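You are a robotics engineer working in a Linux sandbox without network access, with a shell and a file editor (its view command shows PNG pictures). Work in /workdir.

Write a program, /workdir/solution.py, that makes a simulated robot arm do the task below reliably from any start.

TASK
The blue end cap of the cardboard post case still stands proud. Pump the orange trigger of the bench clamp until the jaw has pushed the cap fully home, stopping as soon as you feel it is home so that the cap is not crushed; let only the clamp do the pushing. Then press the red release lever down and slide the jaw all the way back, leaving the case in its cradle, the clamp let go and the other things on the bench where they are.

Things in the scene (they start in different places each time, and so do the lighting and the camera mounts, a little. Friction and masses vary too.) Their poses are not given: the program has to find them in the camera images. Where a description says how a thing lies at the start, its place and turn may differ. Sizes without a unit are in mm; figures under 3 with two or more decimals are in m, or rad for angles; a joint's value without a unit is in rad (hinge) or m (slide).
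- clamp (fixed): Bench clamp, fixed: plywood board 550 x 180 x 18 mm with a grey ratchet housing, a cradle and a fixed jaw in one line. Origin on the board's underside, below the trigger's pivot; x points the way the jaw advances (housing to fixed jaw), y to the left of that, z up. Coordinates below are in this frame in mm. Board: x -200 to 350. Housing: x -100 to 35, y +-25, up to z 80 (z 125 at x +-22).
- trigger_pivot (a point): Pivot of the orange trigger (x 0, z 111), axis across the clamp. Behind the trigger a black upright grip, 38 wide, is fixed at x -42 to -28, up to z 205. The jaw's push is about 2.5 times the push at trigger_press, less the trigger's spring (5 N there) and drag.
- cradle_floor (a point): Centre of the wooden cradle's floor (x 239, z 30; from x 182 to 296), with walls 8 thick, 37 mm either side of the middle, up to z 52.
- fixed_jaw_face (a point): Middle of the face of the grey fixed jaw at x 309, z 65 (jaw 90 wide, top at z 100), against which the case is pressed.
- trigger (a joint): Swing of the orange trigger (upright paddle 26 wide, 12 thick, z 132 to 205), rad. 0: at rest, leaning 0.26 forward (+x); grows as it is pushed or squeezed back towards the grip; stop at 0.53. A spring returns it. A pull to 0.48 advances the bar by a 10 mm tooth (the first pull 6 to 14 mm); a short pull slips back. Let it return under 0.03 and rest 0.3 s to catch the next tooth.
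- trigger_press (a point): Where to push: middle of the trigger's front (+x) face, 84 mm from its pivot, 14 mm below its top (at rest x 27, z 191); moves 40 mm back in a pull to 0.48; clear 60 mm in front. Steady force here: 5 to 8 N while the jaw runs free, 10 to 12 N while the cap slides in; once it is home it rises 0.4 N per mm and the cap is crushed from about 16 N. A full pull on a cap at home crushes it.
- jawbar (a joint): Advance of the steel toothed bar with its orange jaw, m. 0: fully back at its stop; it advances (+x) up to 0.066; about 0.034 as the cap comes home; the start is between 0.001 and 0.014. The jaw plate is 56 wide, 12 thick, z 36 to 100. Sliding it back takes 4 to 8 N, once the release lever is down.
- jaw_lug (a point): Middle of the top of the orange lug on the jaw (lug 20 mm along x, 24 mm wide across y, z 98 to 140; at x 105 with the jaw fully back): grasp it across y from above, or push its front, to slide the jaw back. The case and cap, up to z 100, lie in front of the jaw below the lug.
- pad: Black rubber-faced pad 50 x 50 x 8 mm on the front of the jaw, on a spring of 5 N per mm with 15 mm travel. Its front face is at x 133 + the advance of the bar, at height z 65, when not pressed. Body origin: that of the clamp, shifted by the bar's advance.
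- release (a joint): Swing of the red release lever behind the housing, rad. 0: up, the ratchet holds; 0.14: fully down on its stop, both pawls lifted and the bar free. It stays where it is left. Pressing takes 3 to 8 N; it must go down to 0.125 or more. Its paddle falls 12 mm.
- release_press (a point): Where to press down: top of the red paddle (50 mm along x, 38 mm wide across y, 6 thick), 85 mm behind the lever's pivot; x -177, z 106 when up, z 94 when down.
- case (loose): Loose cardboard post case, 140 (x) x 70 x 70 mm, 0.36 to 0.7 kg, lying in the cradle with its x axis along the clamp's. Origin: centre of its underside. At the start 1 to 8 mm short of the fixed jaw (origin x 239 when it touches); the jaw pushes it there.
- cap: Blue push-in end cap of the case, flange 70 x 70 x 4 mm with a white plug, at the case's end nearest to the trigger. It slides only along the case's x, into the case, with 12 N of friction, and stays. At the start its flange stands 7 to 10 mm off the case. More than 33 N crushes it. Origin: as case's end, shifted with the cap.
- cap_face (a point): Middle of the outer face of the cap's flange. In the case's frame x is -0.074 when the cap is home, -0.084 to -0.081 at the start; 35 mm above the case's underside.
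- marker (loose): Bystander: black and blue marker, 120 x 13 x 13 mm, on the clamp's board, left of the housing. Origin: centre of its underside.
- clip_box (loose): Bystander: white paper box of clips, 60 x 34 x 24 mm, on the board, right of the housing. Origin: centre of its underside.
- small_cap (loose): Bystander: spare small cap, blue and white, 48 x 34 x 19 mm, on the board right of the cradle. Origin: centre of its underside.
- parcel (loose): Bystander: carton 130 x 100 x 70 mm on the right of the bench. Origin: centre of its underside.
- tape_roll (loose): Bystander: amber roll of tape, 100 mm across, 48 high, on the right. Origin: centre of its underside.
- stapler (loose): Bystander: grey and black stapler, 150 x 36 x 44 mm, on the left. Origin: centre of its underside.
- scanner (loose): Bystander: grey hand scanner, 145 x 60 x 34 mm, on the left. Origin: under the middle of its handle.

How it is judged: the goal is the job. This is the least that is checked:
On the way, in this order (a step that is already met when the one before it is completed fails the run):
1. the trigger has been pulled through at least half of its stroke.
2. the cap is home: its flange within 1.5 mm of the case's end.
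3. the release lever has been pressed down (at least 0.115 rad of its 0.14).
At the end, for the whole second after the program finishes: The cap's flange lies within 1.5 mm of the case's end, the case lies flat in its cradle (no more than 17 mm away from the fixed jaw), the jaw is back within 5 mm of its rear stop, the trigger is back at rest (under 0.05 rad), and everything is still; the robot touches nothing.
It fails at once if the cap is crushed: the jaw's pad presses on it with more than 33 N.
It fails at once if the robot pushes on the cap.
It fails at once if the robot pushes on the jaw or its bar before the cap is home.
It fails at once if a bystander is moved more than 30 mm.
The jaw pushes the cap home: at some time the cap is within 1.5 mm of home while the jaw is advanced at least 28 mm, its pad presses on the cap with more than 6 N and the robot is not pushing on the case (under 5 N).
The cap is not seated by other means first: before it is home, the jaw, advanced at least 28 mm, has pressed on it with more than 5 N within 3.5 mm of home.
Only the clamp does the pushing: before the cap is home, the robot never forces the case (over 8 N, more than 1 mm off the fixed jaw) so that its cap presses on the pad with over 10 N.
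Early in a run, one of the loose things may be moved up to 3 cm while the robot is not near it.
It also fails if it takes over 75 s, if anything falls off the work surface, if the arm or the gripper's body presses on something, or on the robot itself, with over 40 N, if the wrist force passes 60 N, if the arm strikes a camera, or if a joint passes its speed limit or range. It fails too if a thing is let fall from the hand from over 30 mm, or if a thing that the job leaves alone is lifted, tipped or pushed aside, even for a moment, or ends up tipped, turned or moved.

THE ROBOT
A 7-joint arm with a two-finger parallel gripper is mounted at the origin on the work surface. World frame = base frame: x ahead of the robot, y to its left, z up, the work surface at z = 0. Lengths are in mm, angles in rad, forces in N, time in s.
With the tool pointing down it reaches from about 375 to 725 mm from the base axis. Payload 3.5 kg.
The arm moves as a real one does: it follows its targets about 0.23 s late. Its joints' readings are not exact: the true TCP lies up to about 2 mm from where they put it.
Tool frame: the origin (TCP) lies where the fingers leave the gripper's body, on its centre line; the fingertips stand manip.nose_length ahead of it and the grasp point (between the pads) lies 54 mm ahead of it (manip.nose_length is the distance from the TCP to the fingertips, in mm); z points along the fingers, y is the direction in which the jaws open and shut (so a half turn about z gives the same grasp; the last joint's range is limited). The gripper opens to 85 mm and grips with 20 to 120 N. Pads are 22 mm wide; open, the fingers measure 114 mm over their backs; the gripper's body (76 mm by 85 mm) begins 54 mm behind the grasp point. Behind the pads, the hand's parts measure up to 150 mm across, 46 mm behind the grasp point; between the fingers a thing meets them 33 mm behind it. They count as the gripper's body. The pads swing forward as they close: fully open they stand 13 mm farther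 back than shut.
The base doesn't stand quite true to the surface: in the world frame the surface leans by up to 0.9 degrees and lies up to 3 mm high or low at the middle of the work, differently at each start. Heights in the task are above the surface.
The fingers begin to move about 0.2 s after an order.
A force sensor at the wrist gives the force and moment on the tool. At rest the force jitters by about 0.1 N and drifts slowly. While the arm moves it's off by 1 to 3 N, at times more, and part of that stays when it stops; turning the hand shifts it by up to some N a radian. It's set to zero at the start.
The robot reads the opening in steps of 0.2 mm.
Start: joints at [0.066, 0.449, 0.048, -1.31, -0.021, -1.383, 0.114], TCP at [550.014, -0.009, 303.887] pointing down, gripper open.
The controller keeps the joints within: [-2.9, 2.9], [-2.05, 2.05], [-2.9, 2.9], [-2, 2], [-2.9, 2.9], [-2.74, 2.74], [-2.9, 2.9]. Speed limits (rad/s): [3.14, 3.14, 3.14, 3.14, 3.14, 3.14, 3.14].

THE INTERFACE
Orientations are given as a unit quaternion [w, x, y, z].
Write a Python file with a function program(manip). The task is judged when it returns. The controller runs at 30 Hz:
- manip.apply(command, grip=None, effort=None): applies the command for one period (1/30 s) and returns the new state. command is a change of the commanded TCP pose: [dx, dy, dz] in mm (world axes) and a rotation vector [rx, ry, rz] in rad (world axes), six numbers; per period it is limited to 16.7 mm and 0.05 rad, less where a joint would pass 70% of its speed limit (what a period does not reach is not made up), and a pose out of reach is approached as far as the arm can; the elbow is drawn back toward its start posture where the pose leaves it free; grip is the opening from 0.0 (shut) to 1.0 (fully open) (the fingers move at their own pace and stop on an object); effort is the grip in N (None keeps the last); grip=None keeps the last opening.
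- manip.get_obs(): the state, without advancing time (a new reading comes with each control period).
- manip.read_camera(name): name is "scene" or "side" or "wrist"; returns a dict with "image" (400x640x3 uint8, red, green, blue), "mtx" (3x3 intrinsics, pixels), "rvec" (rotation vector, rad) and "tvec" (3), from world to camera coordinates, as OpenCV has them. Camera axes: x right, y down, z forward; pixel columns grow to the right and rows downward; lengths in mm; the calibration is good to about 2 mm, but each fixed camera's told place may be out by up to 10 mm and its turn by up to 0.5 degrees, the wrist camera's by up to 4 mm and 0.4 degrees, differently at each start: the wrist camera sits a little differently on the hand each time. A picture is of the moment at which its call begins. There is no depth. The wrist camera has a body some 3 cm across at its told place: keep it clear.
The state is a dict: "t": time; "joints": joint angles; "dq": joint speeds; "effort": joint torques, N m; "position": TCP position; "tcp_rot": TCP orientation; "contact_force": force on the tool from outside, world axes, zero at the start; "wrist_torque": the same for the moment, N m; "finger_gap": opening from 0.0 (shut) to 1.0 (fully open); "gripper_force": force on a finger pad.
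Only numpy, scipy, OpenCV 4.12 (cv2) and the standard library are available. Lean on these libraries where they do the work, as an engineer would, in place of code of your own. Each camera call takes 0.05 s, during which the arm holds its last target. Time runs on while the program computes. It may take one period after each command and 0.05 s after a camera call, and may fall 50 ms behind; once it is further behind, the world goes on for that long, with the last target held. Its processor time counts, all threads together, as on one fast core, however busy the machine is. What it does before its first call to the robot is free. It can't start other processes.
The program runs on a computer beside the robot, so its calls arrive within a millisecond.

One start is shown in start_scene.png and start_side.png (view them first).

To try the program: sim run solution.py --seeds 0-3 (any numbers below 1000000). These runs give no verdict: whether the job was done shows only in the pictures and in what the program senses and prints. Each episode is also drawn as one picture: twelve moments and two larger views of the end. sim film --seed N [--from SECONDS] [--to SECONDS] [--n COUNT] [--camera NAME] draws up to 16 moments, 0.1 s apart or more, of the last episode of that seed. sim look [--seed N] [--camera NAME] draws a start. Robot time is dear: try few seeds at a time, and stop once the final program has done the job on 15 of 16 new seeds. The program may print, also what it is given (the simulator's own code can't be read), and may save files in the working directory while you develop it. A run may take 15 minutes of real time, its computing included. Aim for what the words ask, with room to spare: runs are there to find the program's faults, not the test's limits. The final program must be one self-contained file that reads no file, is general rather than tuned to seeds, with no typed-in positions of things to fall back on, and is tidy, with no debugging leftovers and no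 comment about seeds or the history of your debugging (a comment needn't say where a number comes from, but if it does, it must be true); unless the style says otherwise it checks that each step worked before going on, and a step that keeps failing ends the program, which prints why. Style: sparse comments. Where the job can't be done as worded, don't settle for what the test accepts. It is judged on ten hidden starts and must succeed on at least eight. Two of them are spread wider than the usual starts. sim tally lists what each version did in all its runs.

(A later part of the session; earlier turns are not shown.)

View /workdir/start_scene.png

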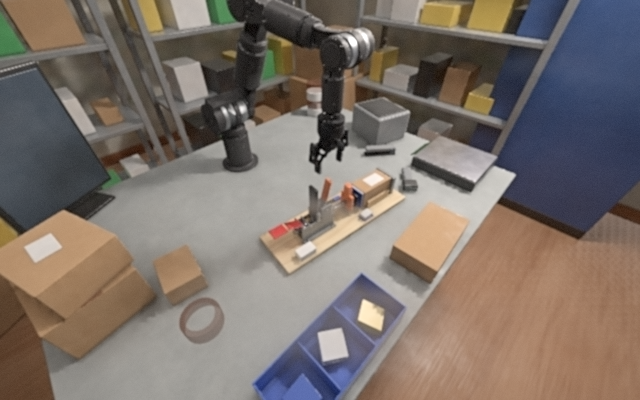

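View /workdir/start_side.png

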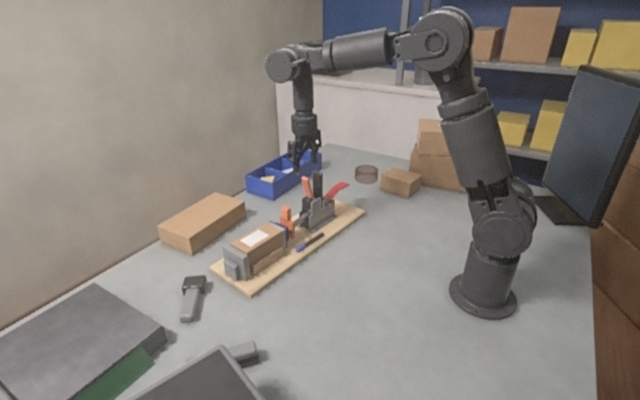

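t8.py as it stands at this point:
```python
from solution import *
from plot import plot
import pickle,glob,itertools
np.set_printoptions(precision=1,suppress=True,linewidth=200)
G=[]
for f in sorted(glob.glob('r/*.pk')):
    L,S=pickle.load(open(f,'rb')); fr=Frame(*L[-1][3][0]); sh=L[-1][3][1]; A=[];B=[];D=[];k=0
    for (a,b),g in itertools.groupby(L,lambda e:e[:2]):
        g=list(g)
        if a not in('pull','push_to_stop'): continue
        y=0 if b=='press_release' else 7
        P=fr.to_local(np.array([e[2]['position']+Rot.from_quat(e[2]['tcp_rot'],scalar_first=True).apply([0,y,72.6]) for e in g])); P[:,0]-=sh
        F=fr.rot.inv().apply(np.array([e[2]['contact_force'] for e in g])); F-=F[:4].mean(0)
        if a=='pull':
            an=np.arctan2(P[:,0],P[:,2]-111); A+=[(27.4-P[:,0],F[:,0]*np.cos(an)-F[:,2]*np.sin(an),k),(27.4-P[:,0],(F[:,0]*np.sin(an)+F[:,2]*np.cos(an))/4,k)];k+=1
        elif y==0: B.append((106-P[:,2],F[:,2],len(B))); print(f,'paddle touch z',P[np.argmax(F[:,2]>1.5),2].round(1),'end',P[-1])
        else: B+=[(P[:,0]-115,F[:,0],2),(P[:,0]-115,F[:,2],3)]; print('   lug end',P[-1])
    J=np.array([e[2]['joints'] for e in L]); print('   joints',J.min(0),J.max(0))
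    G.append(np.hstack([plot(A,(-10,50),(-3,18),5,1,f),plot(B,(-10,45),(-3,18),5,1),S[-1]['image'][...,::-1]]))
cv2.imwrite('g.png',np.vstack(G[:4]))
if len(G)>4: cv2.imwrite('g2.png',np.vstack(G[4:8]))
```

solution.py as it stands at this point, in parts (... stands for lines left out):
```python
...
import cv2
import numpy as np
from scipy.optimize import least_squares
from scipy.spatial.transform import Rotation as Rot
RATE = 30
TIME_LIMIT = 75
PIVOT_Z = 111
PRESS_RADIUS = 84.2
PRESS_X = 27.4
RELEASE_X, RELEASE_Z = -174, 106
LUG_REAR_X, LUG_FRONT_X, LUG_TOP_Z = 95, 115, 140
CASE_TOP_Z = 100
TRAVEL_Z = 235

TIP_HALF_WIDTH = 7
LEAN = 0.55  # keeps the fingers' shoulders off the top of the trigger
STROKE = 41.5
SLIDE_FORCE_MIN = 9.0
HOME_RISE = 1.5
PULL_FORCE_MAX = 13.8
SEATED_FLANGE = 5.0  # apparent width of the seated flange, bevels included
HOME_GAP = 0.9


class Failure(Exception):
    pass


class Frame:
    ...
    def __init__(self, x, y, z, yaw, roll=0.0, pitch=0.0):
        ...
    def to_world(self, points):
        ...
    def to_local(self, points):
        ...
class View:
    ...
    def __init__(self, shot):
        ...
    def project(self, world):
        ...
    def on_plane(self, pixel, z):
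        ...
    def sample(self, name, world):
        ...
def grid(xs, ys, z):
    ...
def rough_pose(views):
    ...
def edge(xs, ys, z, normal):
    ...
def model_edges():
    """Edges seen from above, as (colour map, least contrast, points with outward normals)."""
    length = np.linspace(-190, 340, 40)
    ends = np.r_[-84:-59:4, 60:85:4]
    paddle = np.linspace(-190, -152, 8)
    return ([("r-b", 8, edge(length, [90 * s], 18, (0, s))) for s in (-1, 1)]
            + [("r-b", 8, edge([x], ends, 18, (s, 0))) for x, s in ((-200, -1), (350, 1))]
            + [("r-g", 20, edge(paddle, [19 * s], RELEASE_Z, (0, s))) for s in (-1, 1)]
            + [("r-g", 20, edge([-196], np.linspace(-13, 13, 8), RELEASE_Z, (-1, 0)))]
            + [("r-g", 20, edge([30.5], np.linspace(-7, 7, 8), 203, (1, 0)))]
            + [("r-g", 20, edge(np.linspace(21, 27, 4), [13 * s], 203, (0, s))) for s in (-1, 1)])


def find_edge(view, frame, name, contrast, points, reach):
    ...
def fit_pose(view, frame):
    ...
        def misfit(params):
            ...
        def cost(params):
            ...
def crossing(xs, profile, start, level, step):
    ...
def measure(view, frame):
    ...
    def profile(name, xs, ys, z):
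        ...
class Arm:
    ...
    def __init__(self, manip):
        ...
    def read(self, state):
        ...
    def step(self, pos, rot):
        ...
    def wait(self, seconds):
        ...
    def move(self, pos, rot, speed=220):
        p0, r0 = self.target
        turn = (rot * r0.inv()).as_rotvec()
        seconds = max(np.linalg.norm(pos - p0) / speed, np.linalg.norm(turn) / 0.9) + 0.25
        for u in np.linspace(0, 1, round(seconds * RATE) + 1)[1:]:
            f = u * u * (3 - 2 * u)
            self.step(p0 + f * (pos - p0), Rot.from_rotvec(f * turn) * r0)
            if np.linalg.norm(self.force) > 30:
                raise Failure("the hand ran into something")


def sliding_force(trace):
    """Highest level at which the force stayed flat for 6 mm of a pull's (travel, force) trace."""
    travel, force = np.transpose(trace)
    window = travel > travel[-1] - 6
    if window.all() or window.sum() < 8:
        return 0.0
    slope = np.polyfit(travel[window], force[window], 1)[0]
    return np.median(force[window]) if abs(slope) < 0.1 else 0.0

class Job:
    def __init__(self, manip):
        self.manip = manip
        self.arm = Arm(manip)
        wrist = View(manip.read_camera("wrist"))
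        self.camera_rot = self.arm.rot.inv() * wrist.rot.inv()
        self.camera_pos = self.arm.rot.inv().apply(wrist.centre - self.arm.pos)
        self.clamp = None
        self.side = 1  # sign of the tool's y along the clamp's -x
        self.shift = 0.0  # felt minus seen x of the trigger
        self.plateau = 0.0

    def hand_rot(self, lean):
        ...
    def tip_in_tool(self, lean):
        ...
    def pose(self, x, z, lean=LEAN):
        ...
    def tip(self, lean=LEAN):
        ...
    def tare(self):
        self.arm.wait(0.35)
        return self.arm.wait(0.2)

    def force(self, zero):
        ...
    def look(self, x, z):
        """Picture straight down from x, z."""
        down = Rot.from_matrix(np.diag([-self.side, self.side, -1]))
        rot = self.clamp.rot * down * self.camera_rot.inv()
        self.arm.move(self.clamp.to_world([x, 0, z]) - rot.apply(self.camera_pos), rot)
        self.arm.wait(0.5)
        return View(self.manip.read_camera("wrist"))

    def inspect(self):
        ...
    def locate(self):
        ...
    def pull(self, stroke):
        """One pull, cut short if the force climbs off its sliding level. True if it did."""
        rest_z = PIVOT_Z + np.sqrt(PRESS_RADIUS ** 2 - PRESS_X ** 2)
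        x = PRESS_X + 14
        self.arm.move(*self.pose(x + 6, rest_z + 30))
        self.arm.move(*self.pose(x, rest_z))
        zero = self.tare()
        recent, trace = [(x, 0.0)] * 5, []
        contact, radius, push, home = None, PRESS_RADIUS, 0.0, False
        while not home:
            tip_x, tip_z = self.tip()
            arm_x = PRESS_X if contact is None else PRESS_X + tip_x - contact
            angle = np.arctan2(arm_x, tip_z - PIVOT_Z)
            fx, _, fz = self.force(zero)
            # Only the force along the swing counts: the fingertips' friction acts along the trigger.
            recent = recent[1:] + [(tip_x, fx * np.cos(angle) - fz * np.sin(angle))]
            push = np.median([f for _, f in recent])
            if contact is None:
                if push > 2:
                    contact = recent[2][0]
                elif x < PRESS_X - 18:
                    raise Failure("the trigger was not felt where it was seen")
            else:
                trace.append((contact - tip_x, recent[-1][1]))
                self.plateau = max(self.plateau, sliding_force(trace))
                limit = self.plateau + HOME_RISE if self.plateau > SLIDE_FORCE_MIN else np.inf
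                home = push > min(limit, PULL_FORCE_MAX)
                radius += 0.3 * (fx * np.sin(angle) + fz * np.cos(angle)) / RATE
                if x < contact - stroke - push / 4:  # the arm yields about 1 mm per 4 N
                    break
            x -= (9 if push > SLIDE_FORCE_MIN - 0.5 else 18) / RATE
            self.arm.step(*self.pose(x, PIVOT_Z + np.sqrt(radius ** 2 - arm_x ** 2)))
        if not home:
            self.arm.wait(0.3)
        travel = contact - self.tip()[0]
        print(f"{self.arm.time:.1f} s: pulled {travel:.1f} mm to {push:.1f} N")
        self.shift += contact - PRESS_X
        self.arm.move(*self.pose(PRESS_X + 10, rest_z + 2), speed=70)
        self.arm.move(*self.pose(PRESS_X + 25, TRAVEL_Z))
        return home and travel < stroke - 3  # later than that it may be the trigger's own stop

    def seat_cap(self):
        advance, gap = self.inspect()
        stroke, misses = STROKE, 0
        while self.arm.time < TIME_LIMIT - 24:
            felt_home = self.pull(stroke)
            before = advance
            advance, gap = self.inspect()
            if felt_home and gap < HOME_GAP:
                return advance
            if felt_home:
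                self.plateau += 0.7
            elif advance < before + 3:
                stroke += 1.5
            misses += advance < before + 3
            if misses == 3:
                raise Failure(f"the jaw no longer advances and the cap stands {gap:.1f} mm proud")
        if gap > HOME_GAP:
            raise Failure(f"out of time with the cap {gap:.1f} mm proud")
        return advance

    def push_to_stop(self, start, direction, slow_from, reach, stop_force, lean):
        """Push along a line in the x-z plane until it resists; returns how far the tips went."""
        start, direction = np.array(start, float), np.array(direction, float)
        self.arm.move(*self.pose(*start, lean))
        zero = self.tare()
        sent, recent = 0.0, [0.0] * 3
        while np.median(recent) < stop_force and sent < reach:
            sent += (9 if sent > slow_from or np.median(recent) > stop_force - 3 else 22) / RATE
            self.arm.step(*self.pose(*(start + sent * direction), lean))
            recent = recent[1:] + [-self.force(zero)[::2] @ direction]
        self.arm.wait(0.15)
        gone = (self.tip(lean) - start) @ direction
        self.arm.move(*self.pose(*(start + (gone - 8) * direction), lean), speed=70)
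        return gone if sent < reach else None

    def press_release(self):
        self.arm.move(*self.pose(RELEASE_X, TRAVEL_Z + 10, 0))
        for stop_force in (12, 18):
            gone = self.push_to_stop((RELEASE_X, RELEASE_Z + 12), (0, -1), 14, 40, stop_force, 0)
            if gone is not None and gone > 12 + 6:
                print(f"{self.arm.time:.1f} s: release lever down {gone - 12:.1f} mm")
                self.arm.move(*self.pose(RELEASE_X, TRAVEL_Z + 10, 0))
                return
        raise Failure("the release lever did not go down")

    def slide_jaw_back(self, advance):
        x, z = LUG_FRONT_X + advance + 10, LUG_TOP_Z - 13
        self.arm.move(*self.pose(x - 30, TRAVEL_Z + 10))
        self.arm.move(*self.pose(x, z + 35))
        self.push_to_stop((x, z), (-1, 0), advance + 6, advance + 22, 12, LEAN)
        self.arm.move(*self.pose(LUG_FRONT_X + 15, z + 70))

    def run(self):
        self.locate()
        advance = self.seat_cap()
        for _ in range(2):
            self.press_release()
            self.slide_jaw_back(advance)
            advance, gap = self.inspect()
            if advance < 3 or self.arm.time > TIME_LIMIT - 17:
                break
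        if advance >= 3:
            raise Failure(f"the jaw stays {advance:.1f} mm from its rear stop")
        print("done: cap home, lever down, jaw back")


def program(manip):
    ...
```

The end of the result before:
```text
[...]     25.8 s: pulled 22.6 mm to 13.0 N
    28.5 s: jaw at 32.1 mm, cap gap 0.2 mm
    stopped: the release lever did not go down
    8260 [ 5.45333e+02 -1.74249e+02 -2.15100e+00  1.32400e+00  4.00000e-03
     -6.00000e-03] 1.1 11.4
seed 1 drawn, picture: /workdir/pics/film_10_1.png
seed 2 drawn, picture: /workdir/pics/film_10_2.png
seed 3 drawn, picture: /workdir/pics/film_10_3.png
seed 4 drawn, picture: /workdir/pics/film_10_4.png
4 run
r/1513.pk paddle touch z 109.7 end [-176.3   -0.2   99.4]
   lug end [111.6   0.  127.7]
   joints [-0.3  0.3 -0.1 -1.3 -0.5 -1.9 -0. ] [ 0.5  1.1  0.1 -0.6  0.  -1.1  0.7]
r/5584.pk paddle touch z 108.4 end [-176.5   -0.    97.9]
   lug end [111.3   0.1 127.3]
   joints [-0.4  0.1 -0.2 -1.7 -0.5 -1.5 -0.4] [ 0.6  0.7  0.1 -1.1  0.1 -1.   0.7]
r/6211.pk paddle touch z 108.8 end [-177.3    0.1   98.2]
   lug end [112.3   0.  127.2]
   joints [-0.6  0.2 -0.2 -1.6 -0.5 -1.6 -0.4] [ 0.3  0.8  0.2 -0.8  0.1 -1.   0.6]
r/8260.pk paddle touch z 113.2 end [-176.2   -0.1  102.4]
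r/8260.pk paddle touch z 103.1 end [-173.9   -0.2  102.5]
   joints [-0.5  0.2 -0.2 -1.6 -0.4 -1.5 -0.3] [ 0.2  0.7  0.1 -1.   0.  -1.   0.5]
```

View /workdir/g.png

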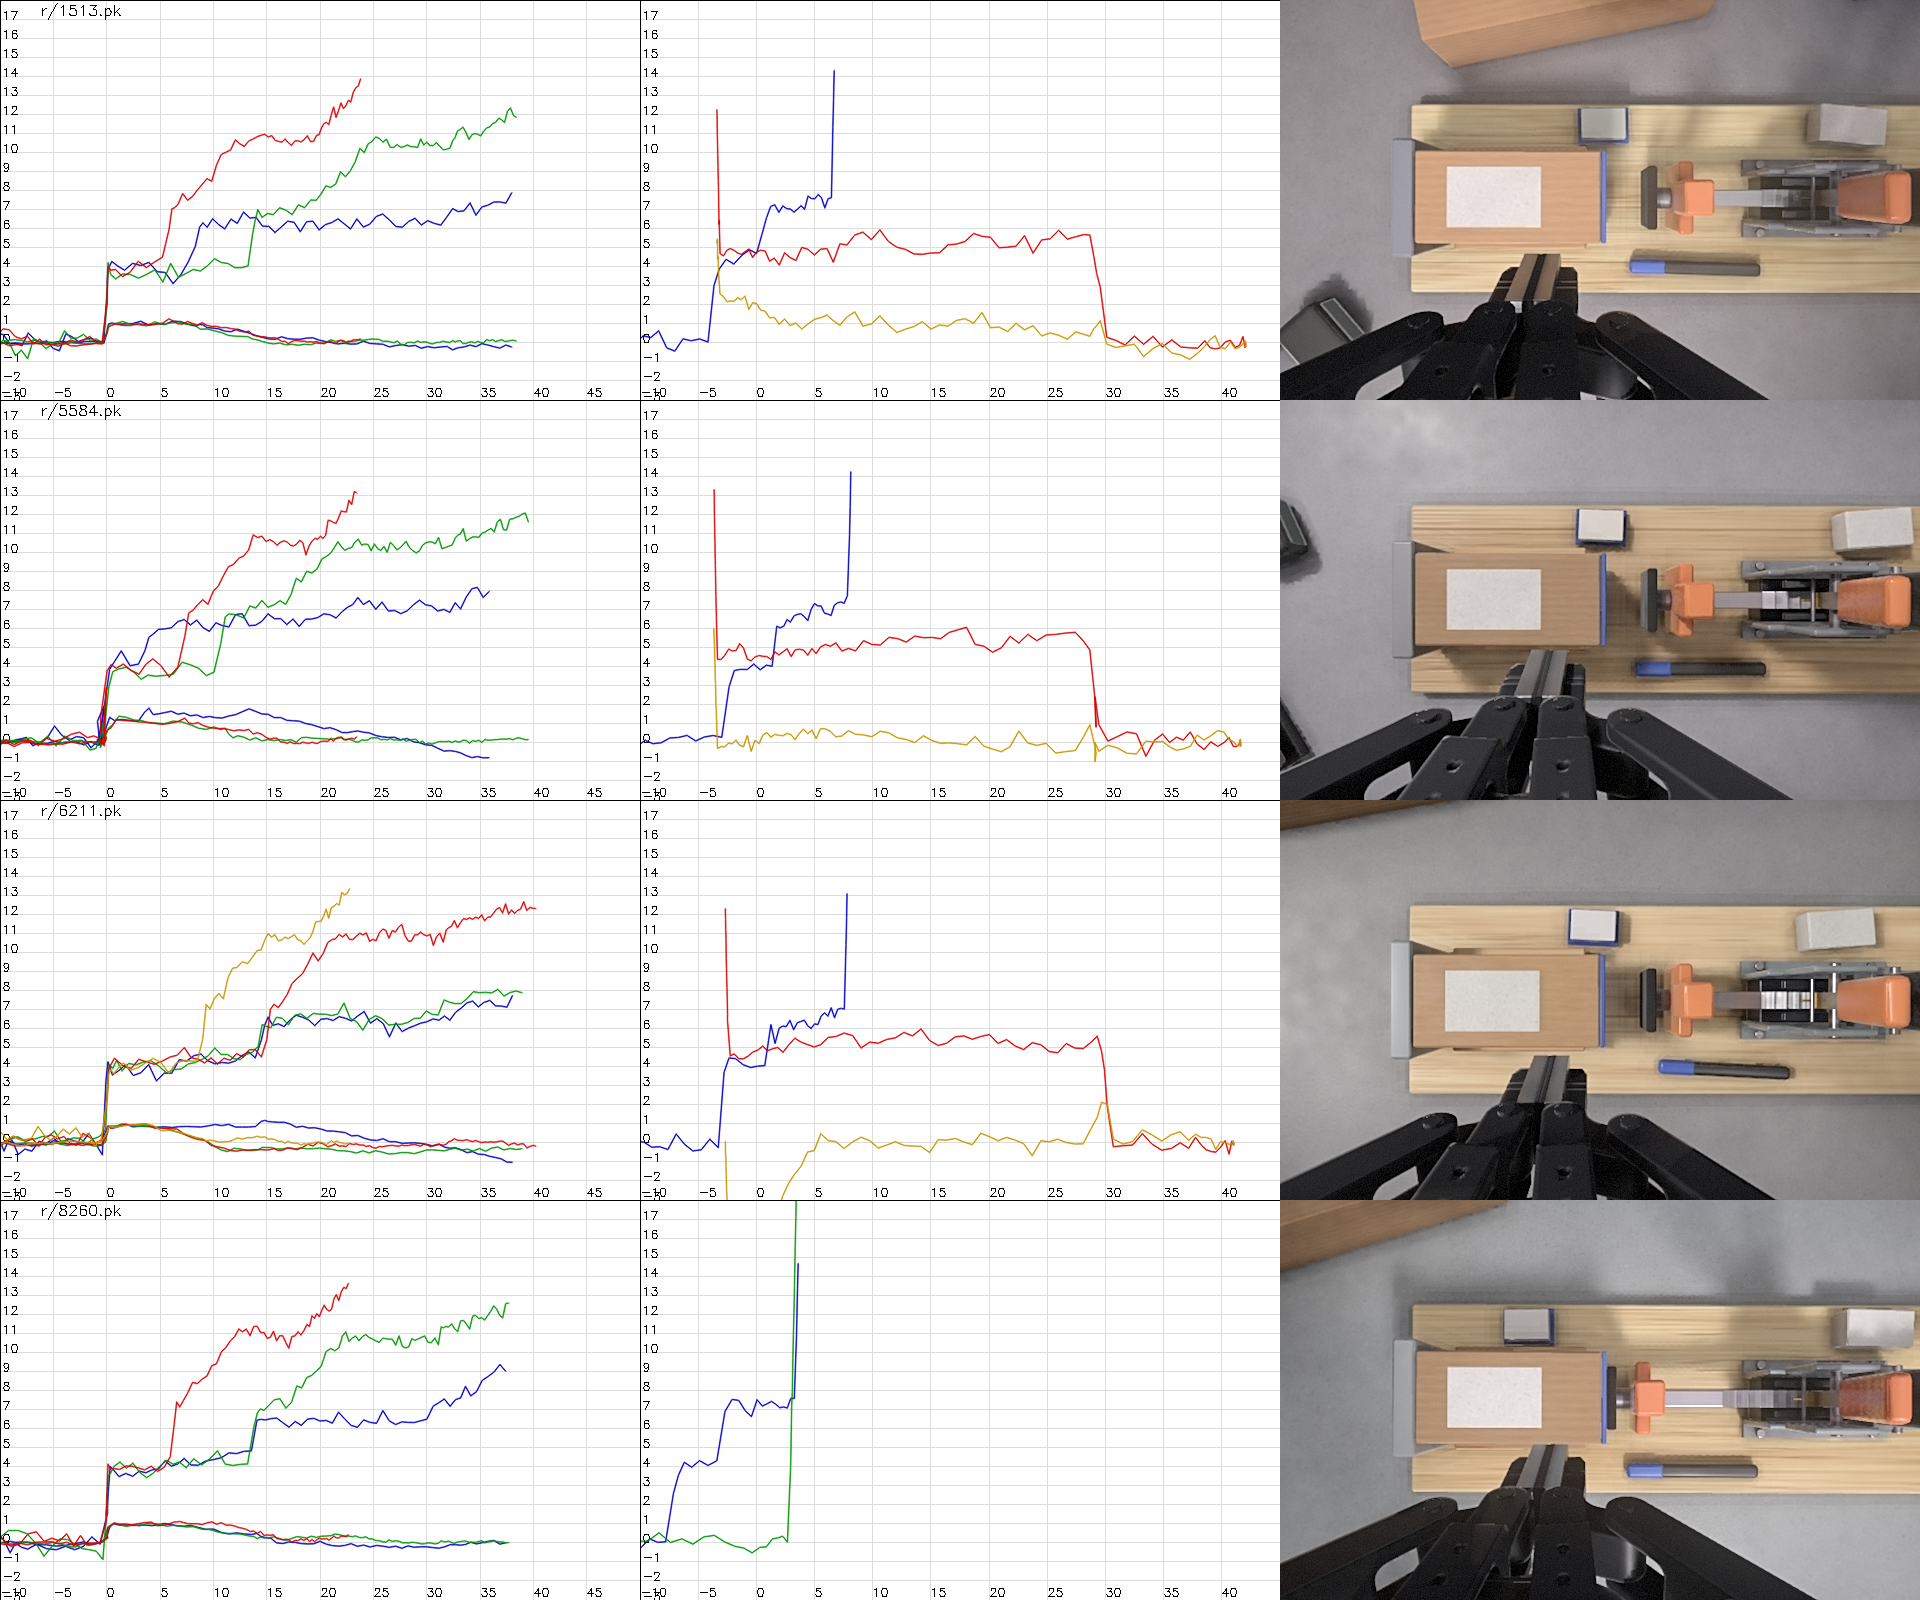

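```bash
cd /workdir; python3 - <<'E'
s=open('solution.py').read()
def rep(a,b):
    global s
    assert s.count(a)==1,a
    s=s.replace(a,b)
rep("""HOME_RISE = 1.5
""","""HOME_RISE = 1.5
PAWL_TRAVEL, PAWL_DRAG = 30, 1.3  # the pull gets this much heavier late in every stroke
""")
rep("HOME_GAP = 0.9","HOME_GAP = 1.0")
rep("""    length = np.linspace(-190, 340, 40)
""","""    length = np.linspace(-190, 340, 40)
    bevel = 1
""")
rep("edge([x], ends, 18, (s, 0))","edge([x - s * bevel], ends, 18, (s, 0))")
rep("""                raise Failure("the hand ran into something")
""","""                raise Failure("the hand ran into something")

    def settle(self, seconds):
        \"\"\"Come to rest in free space, making up any motion the controller dropped.\"\"\"
        self.wait(seconds)
        pos, rot = self.target
        if np.linalg.norm(pos - self.pos) > 6 or (rot * self.rot.inv()).magnitude() > 0.03:
            self.wait(0.3)
            self.target = (self.pos, self.rot)
            self.move(pos, rot)
            self.wait(seconds)
""")
rep("        self.arm.wait(0.35)\n        return","        self.arm.settle(0.4)\n        return")
rep("        self.arm.wait(0.5)\n        return View","        self.arm.settle(0.5)\n        return View")
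rep("        self.plateau = 0.0\n","        self.plateau = 0.0  # trigger force while the cap slides\n        self.lever_top = None\n")
rep("""            arm_x = PRESS_X if contact is None else PRESS_X + tip_x - contact
            angle = np.arctan2(arm_x, tip_z - PIVOT_Z)
""","""            travel = 0.0 if contact is None else contact - tip_x
            angle = np.arctan2(PRESS_X - travel, tip_z - PIVOT_Z)
""")
rep("""                trace.append((contact - tip_x, recent[-1][1]))
                self.plateau = max(self.plateau, sliding_force(trace))
                limit = self.plateau + HOME_RISE if self.plateau > SLIDE_FORCE_MIN else np.inf
                home = push > min(limit, PULL_FORCE_MAX)
""","""                if travel < PAWL_TRAVEL:
                    trace.append((travel, recent[-1][1]))
                    self.plateau = max(self.plateau, sliding_force(trace))
                limit = self.plateau + HOME_RISE + (PAWL_DRAG if travel > PAWL_TRAVEL else 0)
                home = push > PULL_FORCE_MAX or (self.plateau > SLIDE_FORCE_MIN and push > limit)
""")
rep("""            self.arm.step(*self.pose(x, PIVOT_Z + np.sqrt(radius ** 2 - arm_x ** 2)))
""","""            ahead = PRESS_X if contact is None else PRESS_X + x - contact
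            self.arm.step(*self.pose(x, PIVOT_Z + np.sqrt(radius ** 2 - ahead ** 2)))
""")
rep("TIME_LIMIT - 24","TIME_LIMIT - 27")
rep("""            if felt_home and gap < HOME_GAP:
""","""            if felt_home and gap < HOME_GAP + 0.2 * misses:
""")
a=s.index("    def push_to_stop"); b=s.index("    def slide_jaw_back")
s=s[:a]+'''    def push_to_stop(self, start, direction, slow_from, reach, stop_force, lean):
        """Push along a line in x, z until it resists; returns the distances to first touch and to the end."""
        start, direction = np.array(start, float), np.array(direction, float)
        self.arm.move(*self.pose(*start, lean))
        zero = self.tare()
        sent, push, recent, touch = 0.0, 0.0, [0.0] * 3, None
        while push < stop_force and sent < reach:
            sent += (7 if sent > slow_from or push > stop_force - 3 else 22) / RATE
            self.arm.step(*self.pose(*(start + sent * direction), lean))
            recent = recent[1:] + [-self.force(zero)[::2] @ direction]
            push = np.median(recent)
            gone = (self.tip(lean) - start) @ direction
            if touch is None and push > 2:
                touch = gone
        self.arm.move(*self.pose(*(start + (gone - 8) * direction), lean), speed=120)
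        return touch, gone

    def press_release(self):
        above = self.pose(RELEASE_X, TRAVEL_Z + 10, 0)
        self.arm.move(*above)
        for stop_force in (11, 18):
            touch, gone = self.push_to_stop((RELEASE_X, RELEASE_Z + 16), (0, -1), 20, 45, stop_force, 0)
            if self.lever_top is None:
                self.lever_top = touch
            if touch is not None and gone - self.lever_top > 8:
                print(f"{self.arm.time:.1f} s: release lever down {gone - self.lever_top:.1f} mm")
                self.arm.move(*above)
                return
        self.arm.move(*above)
        raise Failure("the release lever did not go down")

'''+s[b:]
rep("""    def slide_jaw_back(self, advance):""","""    def slide_jaw_back(self, advance, stop_force):""")
rep("advance + 6, advance + 22, 12, LEAN","advance + 9, advance + 28, stop_force, LEAN")
rep("""        for _ in range(2):
            self.press_release()
            self.slide_jaw_back(advance)
""","""        for stop_force in (12, 18):
            self.press_release()
            self.slide_jaw_back(advance, stop_force)
""")
rep("""        print("done""","""        if gap > 1.5:
            raise Failure(f"the cap ends {gap:.1f} mm proud")
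        print("done""")
open('solution.py','w').write(s)
E
mkdir -p old; mv r/* old/; cat solution.py wrap.py > dev.py; sim run dev.py --seeds 4-7; python3 t8.py
```

View /workdir/g.png

```text
seed 4: ran (45.12 s)
  peaks (forces smoothed over 0.04 s; joint_speed as a share of its limit): {'wrist_N': 18.45, 'joint_speed': 0.23}
  printed:
    3.3 s: jaw at 12.7 mm, cap gap 7.2 mm
    8.8 s: pulled 41.9 mm to 8.5 N
    11.7 s: jaw at 22.7 mm, cap gap 7.7 mm
    18.2 s: pulled 41.0 mm to 12.3 N
    21.2 s: jaw at 30.3 mm, cap gap 1.2 mm
    26.1 s: pulled 22.0 mm to 12.7 N
    28.8 s: jaw at 32.1 mm, cap gap 0.2 mm
    34.0 s: release lever down 10.1 mm
    43.8 s: jaw at -0.3 mm, cap gap -0.6 mm
    done: cap home, lever down, jaw back
    8260 [ 5.45396e+02 -1.73990e+02 -1.13600e+00  1.32400e+00  4.00000e-03
     -6.00000e-03] 1.3 11.1
seed 5: ran (45.35 s, 0.07 s of it while the program computed)
  peaks (forces smoothed over 0.04 s; joint_speed as a share of its limit): {'wrist_N': 16.91, 'joint_speed': 0.3}
  printed:
    3.3 s: jaw at 8.5 mm, cap gap 6.1 mm
    8.7 s: pulled 41.0 mm to 8.5 N
    11.7 s: jaw at 21.8 mm, cap gap 6.5 mm
    18.0 s: pulled 40.8 mm to 11.8 N
    20.9 s: jaw at 29.6 mm, cap gap 2.0 mm
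    25.9 s: pulled 22.5 mm to 12.1 N
    28.6 s: jaw at 31.9 mm, cap gap 0.4 mm
    34.1 s: release lever down 9.6 mm
    44.0 s: jaw at -0.5 mm, cap gap -0.0 mm
    done: cap home, lever down, jaw back
    5453 [ 6.10903e+02 -1.97960e+01 -2.15500e+00  1.41000e+00 -1.00000e-03
     -2.10000e-02] 2.4 10.5
seed 6: ran (54.5 s)
  peaks (forces smoothed over 0.04 s; joint_speed as a share of its limit): {'wrist_N': 15.32, 'joint_speed': 0.22}
  printed:
    3.2 s: jaw at 3.7 mm, cap gap 8.4 mm
    8.5 s: pulled 42.2 mm to 7.2 N
    11.4 s: jaw at 12.4 mm, cap gap 8.8 mm
    16.9 s: pulled 42.1 mm to 8.0 N
    19.8 s: jaw at 22.1 mm, cap gap 9.1 mm
    26.5 s: pulled 41.2 mm to 11.3 N
    29.4 s: jaw at 29.6 mm, cap gap 1.9 mm
    34.5 s: pulled 23.3 mm to 12.2 N
    37.2 s: jaw at 32.1 mm, cap gap 0.3 mm
    43.2 s: release lever down 9.9 mm
    53.1 s: jaw at -0.4 mm, cap gap -0.3 mm
    done: cap home, lever down, jaw back
    2262 [ 6.19476e+02 -2.56050e+01  2.62900e+00  1.69800e+00  7.00000e-03
     -1.40000e-02] 3.3 10.3
seed 7: ran (54.27 s)
  peaks (forces smoothed over 0.04 s; joint_speed as a share of its limit): {'wrist_N': 15.06, 'joint_speed': 0.23}
  printed:
    3.2 s: jaw at 2.7 mm, cap gap 6.4 mm
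    8.7 s: pulled 41.6 mm to 7.2 N
    11.6 s: jaw at 12.8 mm, cap gap 6.4 mm
    17.1 s: pulled 41.9 mm to 7.7 N
    20.0 s: jaw at 22.8 mm, cap gap 7.1 mm
    26.3 s: pulled 41.1 mm to 11.9 N
    29.2 s: jaw at 30.2 mm, cap gap 1.9 mm
    34.3 s: pulled 22.5 mm to 12.1 N
    37.0 s: jaw at 32.6 mm, cap gap 0.5 mm
    42.9 s: release lever down 10.0 mm
    52.9 s: jaw at 0.0 mm, cap gap -0.0 mm
    done: cap home, lever down, jaw back
    8279 [ 6.15211e+02 -1.11503e+02  1.23100e+00  1.58100e+00 -5.00000e-03
     -1.70000e-02] 1.2 10.5
seed 4 drawn, picture: /workdir/pics/film_14_4.png
seed 5 drawn, picture: /workdir/pics/film_14_5.png
seed 6 drawn, picture: /workdir/pics/film_14_6.png
seed 7 drawn, picture: /workdir/pics/film_14_7.png
4 run
r/2262.pk paddle touch z 106.4 end [-176.5    0.1   96.1]
   lug end [111.1  -0.  127.4]
   joints [-0.3  0.3 -0.1 -1.5 -0.5 -1.7 -0.3] [ 0.6  0.8  0.2 -0.7  0.  -1.1  0.5]
r/5453.pk paddle touch z 109.1 end [-176.3   -0.2   98.6]
   lug end [111.6  -0.1 127.7]
   joints [-0.3  0.3 -0.1 -1.3 -0.5 -1.9 -0.1] [ 0.5  1.   0.1 -0.6  0.  -1.1  0.7]
r/8260.pk paddle touch z 112.2 end [-176.2   -0.   101.6]
   lug end [112.   -0.  127.6]
   joints [-0.6  0.2 -0.2 -1.5 -0.5 -1.6 -0.3] [ 0.3  0.8  0.1 -1.   0.  -1.   0.7]
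r/8279.pk paddle touch z 107.0 end [-176.    -0.2   96.6]
   lug end [111.7  -0.1 127.2]
   joints [-0.4  0.3 -0.1 -1.5 -0.5 -1.7 -0.3] [ 0.4  0.9  0.2 -0.7  0.  -1.   0.5]
```

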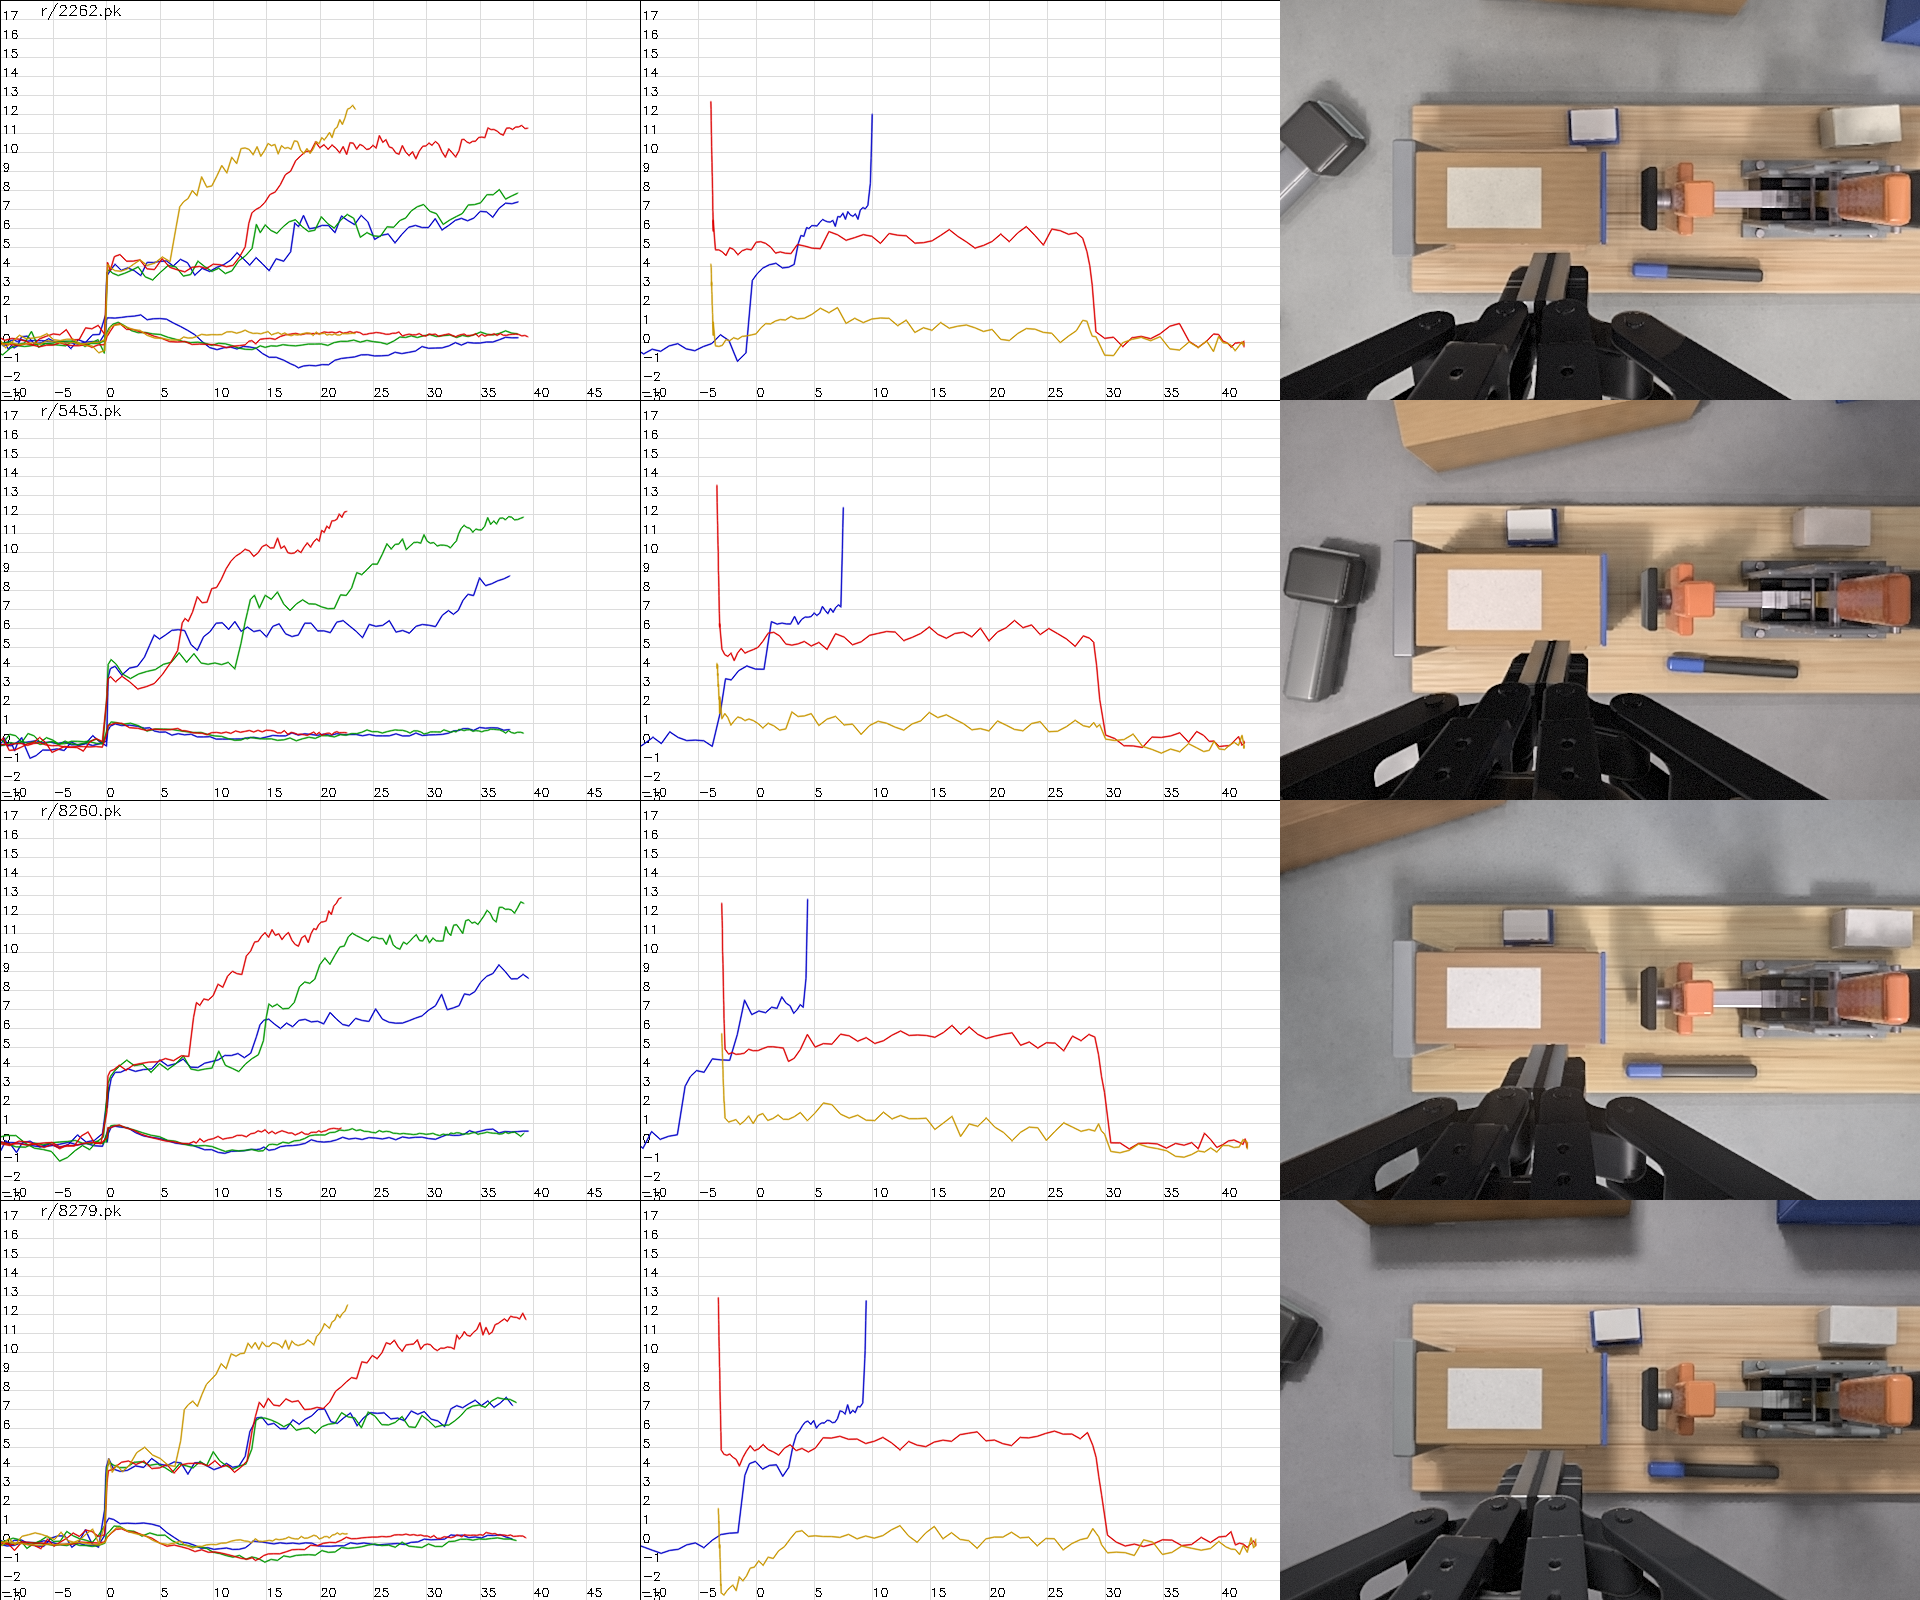

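View /workdir/pics/film_14_4.png

```bash
cd /workdir; sim run solution.py --seeds 100-107
```

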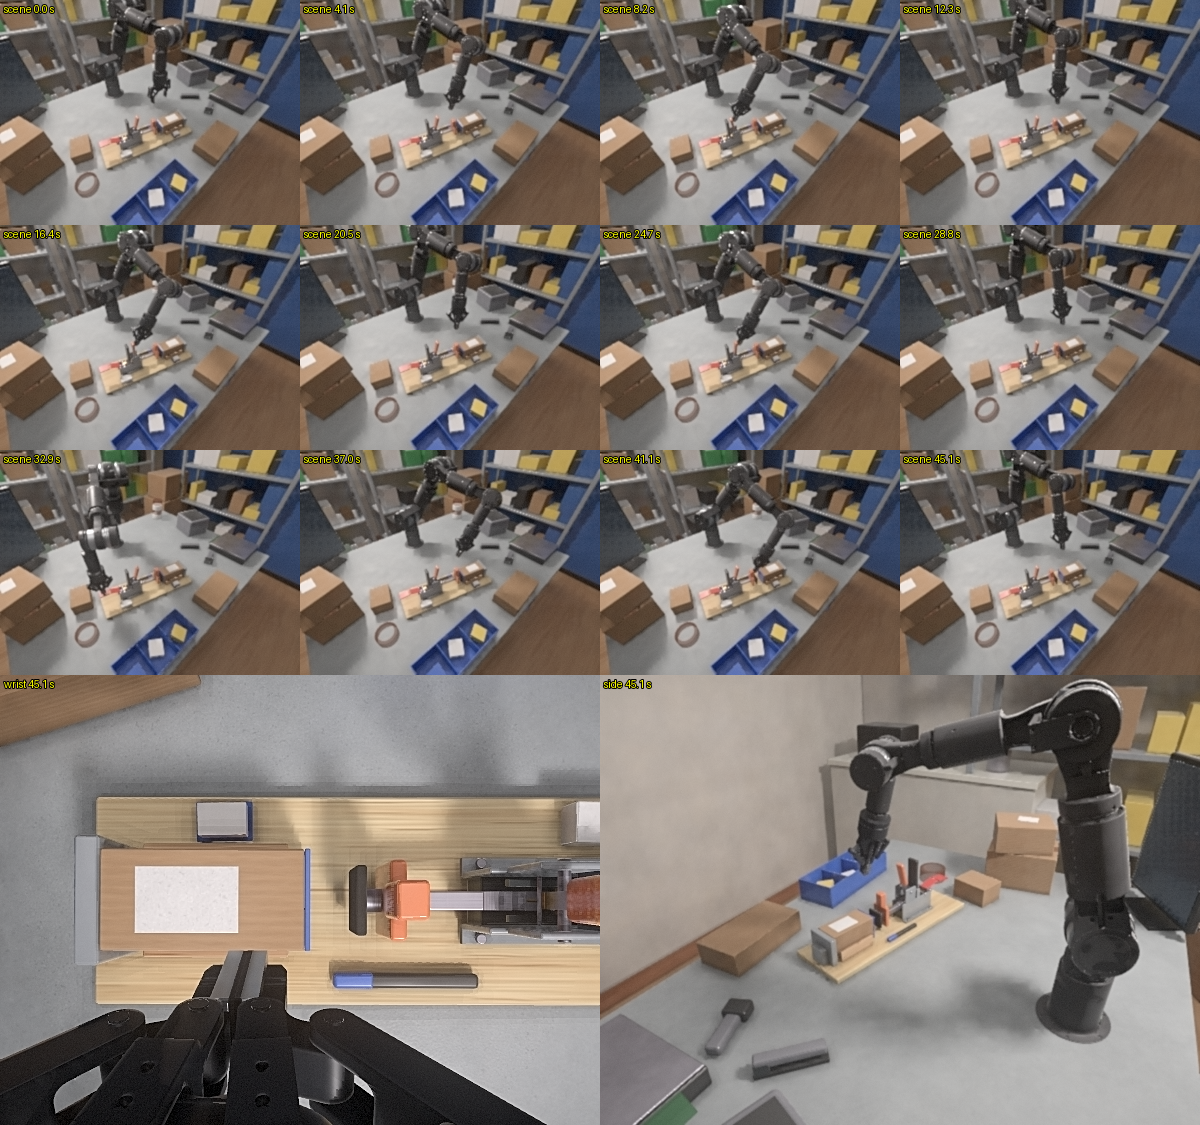

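```text
seed 100: ran (45.65 s)
  peaks (forces smoothed over 0.04 s; joint_speed as a share of its limit): {'wrist_N': 18.7, 'joint_speed': 0.32}
  printed:
    3.3 s: jaw at 11.4 mm, cap gap 8.3 mm
    8.7 s: pulled 41.6 mm to 7.5 N
    11.6 s: jaw at 22.5 mm, cap gap 8.7 mm
    18.3 s: pulled 40.7 mm to 11.9 N
    21.2 s: jaw at 29.9 mm, cap gap 1.4 mm
    26.3 s: pulled 22.9 mm to 12.4 N
    29.0 s: jaw at 32.4 mm, cap gap -0.0 mm
    34.5 s: release lever down 9.9 mm
    44.3 s: jaw at -0.1 mm, cap gap -0.4 mm
    done: cap home, lever down, jaw back
seed 101: ran (54.05 s, 0.05 s of it while the program computed)
  peaks (forces smoothed over 0.04 s; joint_speed as a share of its limit): {'wrist_N': 17.51, 'joint_speed': 0.28}
  printed:
    3.4 s: jaw at 5.9 mm, cap gap 6.1 mm
    8.7 s: pulled 42.3 mm to 7.4 N
    11.6 s: jaw at 13.0 mm, cap gap 6.1 mm
    17.3 s: pulled 42.5 mm to 8.7 N
    20.2 s: jaw at 22.9 mm, cap gap 6.6 mm
    26.6 s: pulled 41.7 mm to 11.6 N
    29.5 s: jaw at 30.6 mm, cap gap 1.7 mm
    34.5 s: pulled 22.7 mm to 12.2 N
    37.1 s: jaw at 32.6 mm, cap gap 0.6 mm
    42.9 s: release lever down 9.9 mm
    52.7 s: jaw at 0.2 mm, cap gap -0.1 mm
    done: cap home, lever down, jaw back
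seed 102: ran (45.28 s)
  peaks (forces smoothed over 0.04 s; joint_speed as a share of its limit): {'wrist_N': 18.42, 'joint_speed': 0.3}
  printed:
    3.4 s: jaw at 9.9 mm, cap gap 6.9 mm
    8.9 s: pulled 41.3 mm to 8.7 N
    11.8 s: jaw at 23.1 mm, cap gap 7.4 mm
    18.3 s: pulled 41.0 mm to 12.2 N
    21.3 s: jaw at 30.7 mm, cap gap 1.5 mm
    26.2 s: pulled 22.4 mm to 12.7 N
    28.9 s: jaw at 32.6 mm, cap gap 0.2 mm
    34.2 s: release lever down 9.9 mm
    43.9 s: jaw at 0.1 mm, cap gap -0.2 mm
    done: cap home, lever down, jaw back
seed 103: ran (53.93 s)
  peaks (forces smoothed over 0.04 s; joint_speed as a share of its limit): {'wrist_N': 17.96, 'joint_speed': 0.28}
  printed:
    3.3 s: jaw at 7.0 mm, cap gap 7.7 mm
    8.6 s: pulled 42.0 mm to 7.3 N
    11.5 s: jaw at 13.5 mm, cap gap 8.0 mm
    17.0 s: pulled 40.2 mm to 8.5 N
    19.9 s: jaw at 22.4 mm, cap gap 8.0 mm
    26.4 s: pulled 40.2 mm to 12.1 N
    29.4 s: jaw at 30.1 mm, cap gap 1.6 mm
    34.5 s: pulled 22.7 mm to 12.7 N
    37.2 s: jaw at 32.7 mm, cap gap -0.2 mm
    42.9 s: release lever down 10.1 mm
    52.6 s: jaw at 0.4 mm, cap gap -0.5 mm
    done: cap home, lever down, jaw back
seed 104: ran (45.7 s, 0.05 s of it while the program computed)
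  peaks (forces smoothed over 0.04 s; joint_speed as a share of its limit): {'wrist_N': 20.67, 'joint_speed': 0.27}
  printed:
    3.4 s: jaw at 10.3 mm, cap gap 7.4 mm
    8.7 s: pulled 42.7 mm to 8.2 N
    11.7 s: jaw at 23.7 mm, cap gap 7.7 mm
    18.4 s: pulled 42.0 mm to 11.9 N
    21.3 s: jaw at 31.2 mm, cap gap 1.1 mm
    26.2 s: pulled 23.5 mm to 12.4 N
    28.9 s: jaw at 33.2 mm, cap gap -0.0 mm
    34.8 s: release lever down 10.1 mm
    44.4 s: jaw at 0.7 mm, cap gap -0.4 mm
    done: cap home, lever down, jaw back
seed 105: ran (45.78 s)
  peaks (forces smoothed over 0.04 s; joint_speed as a share of its limit): {'wrist_N': 18.0, 'joint_speed': 0.27}
  printed:
    3.4 s: jaw at 8.8 mm, cap gap 7.9 mm
    8.6 s: pulled 41.6 mm to 8.3 N
    11.6 s: jaw at 22.2 mm, cap gap 8.4 mm
    18.2 s: pulled 41.1 mm to 11.9 N
    21.1 s: jaw at 29.8 mm, cap gap 1.9 mm
    26.2 s: pulled 23.1 mm to 12.2 N
    28.9 s: jaw at 32.1 mm, cap gap 0.5 mm
    34.6 s: release lever down 10.0 mm
    44.4 s: jaw at -0.4 mm, cap gap -0.0 mm
    done: cap home, lever down, jaw back
seed 106: ran (54.1 s)
  peaks (forces smoothed over 0.04 s; joint_speed as a share of its limit): {'wrist_N': 15.69, 'joint_speed': 0.3}
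  printed:
    3.2 s: jaw at 3.6 mm, cap gap 6.8 mm
    8.6 s: pulled 42.0 mm to 7.7 N
    11.5 s: jaw at 11.7 mm, cap gap 7.0 mm
    17.0 s: pulled 41.0 mm to 7.6 N
    19.9 s: jaw at 21.3 mm, cap gap 6.9 mm
    26.4 s: pulled 40.5 mm to 11.2 N
    29.3 s: jaw at 28.8 mm, cap gap 1.3 mm
    34.2 s: pulled 22.2 mm to 11.8 N
    36.9 s: jaw at 31.4 mm, cap gap -0.2 mm
    42.8 s: release lever down 10.0 mm
    52.8 s: jaw at -0.9 mm, cap gap -0.4 mm
    done: cap home, lever down, jaw back
seed 107: ran (45.12 s)
  peaks (forces smoothed over 0.04 s; joint_speed as a share of its limit): {'wrist_N': 21.53, 'joint_speed': 0.3}
  printed:
    3.4 s: jaw at 8.6 mm, cap gap 5.7 mm
    8.8 s: pulled 41.0 mm to 7.9 N
    11.7 s: jaw at 22.5 mm, cap gap 6.4 mm
    17.9 s: pulled 40.6 mm to 11.5 N
    20.9 s: jaw at 30.1 mm, cap gap 1.9 mm
    25.9 s: pulled 23.6 mm to 12.7 N
    28.6 s: jaw at 32.4 mm, cap gap 0.4 mm
    34.1 s: release lever down 9.8 mm
    43.8 s: jaw at -0.1 mm, cap gap -0.3 mm
    done: cap home, lever down, jaw back
seed 100 drawn, picture: /workdir/pics/film_22_100.png
seed 101 drawn, picture: /workdir/pics/film_22_101.png
seed 102 drawn, picture: /workdir/pics/film_22_102.png
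seed 103 drawn, picture: /workdir/pics/film_22_103.png
seed 104 drawn, picture: /workdir/pics/film_22_104.png
seed 105 drawn, picture: /workdir/pics/film_22_105.png
seed 106 drawn, picture: /workdir/pics/film_22_106.png
seed 107 drawn, picture: /workdir/pics/film_22_107.png
8 run
```

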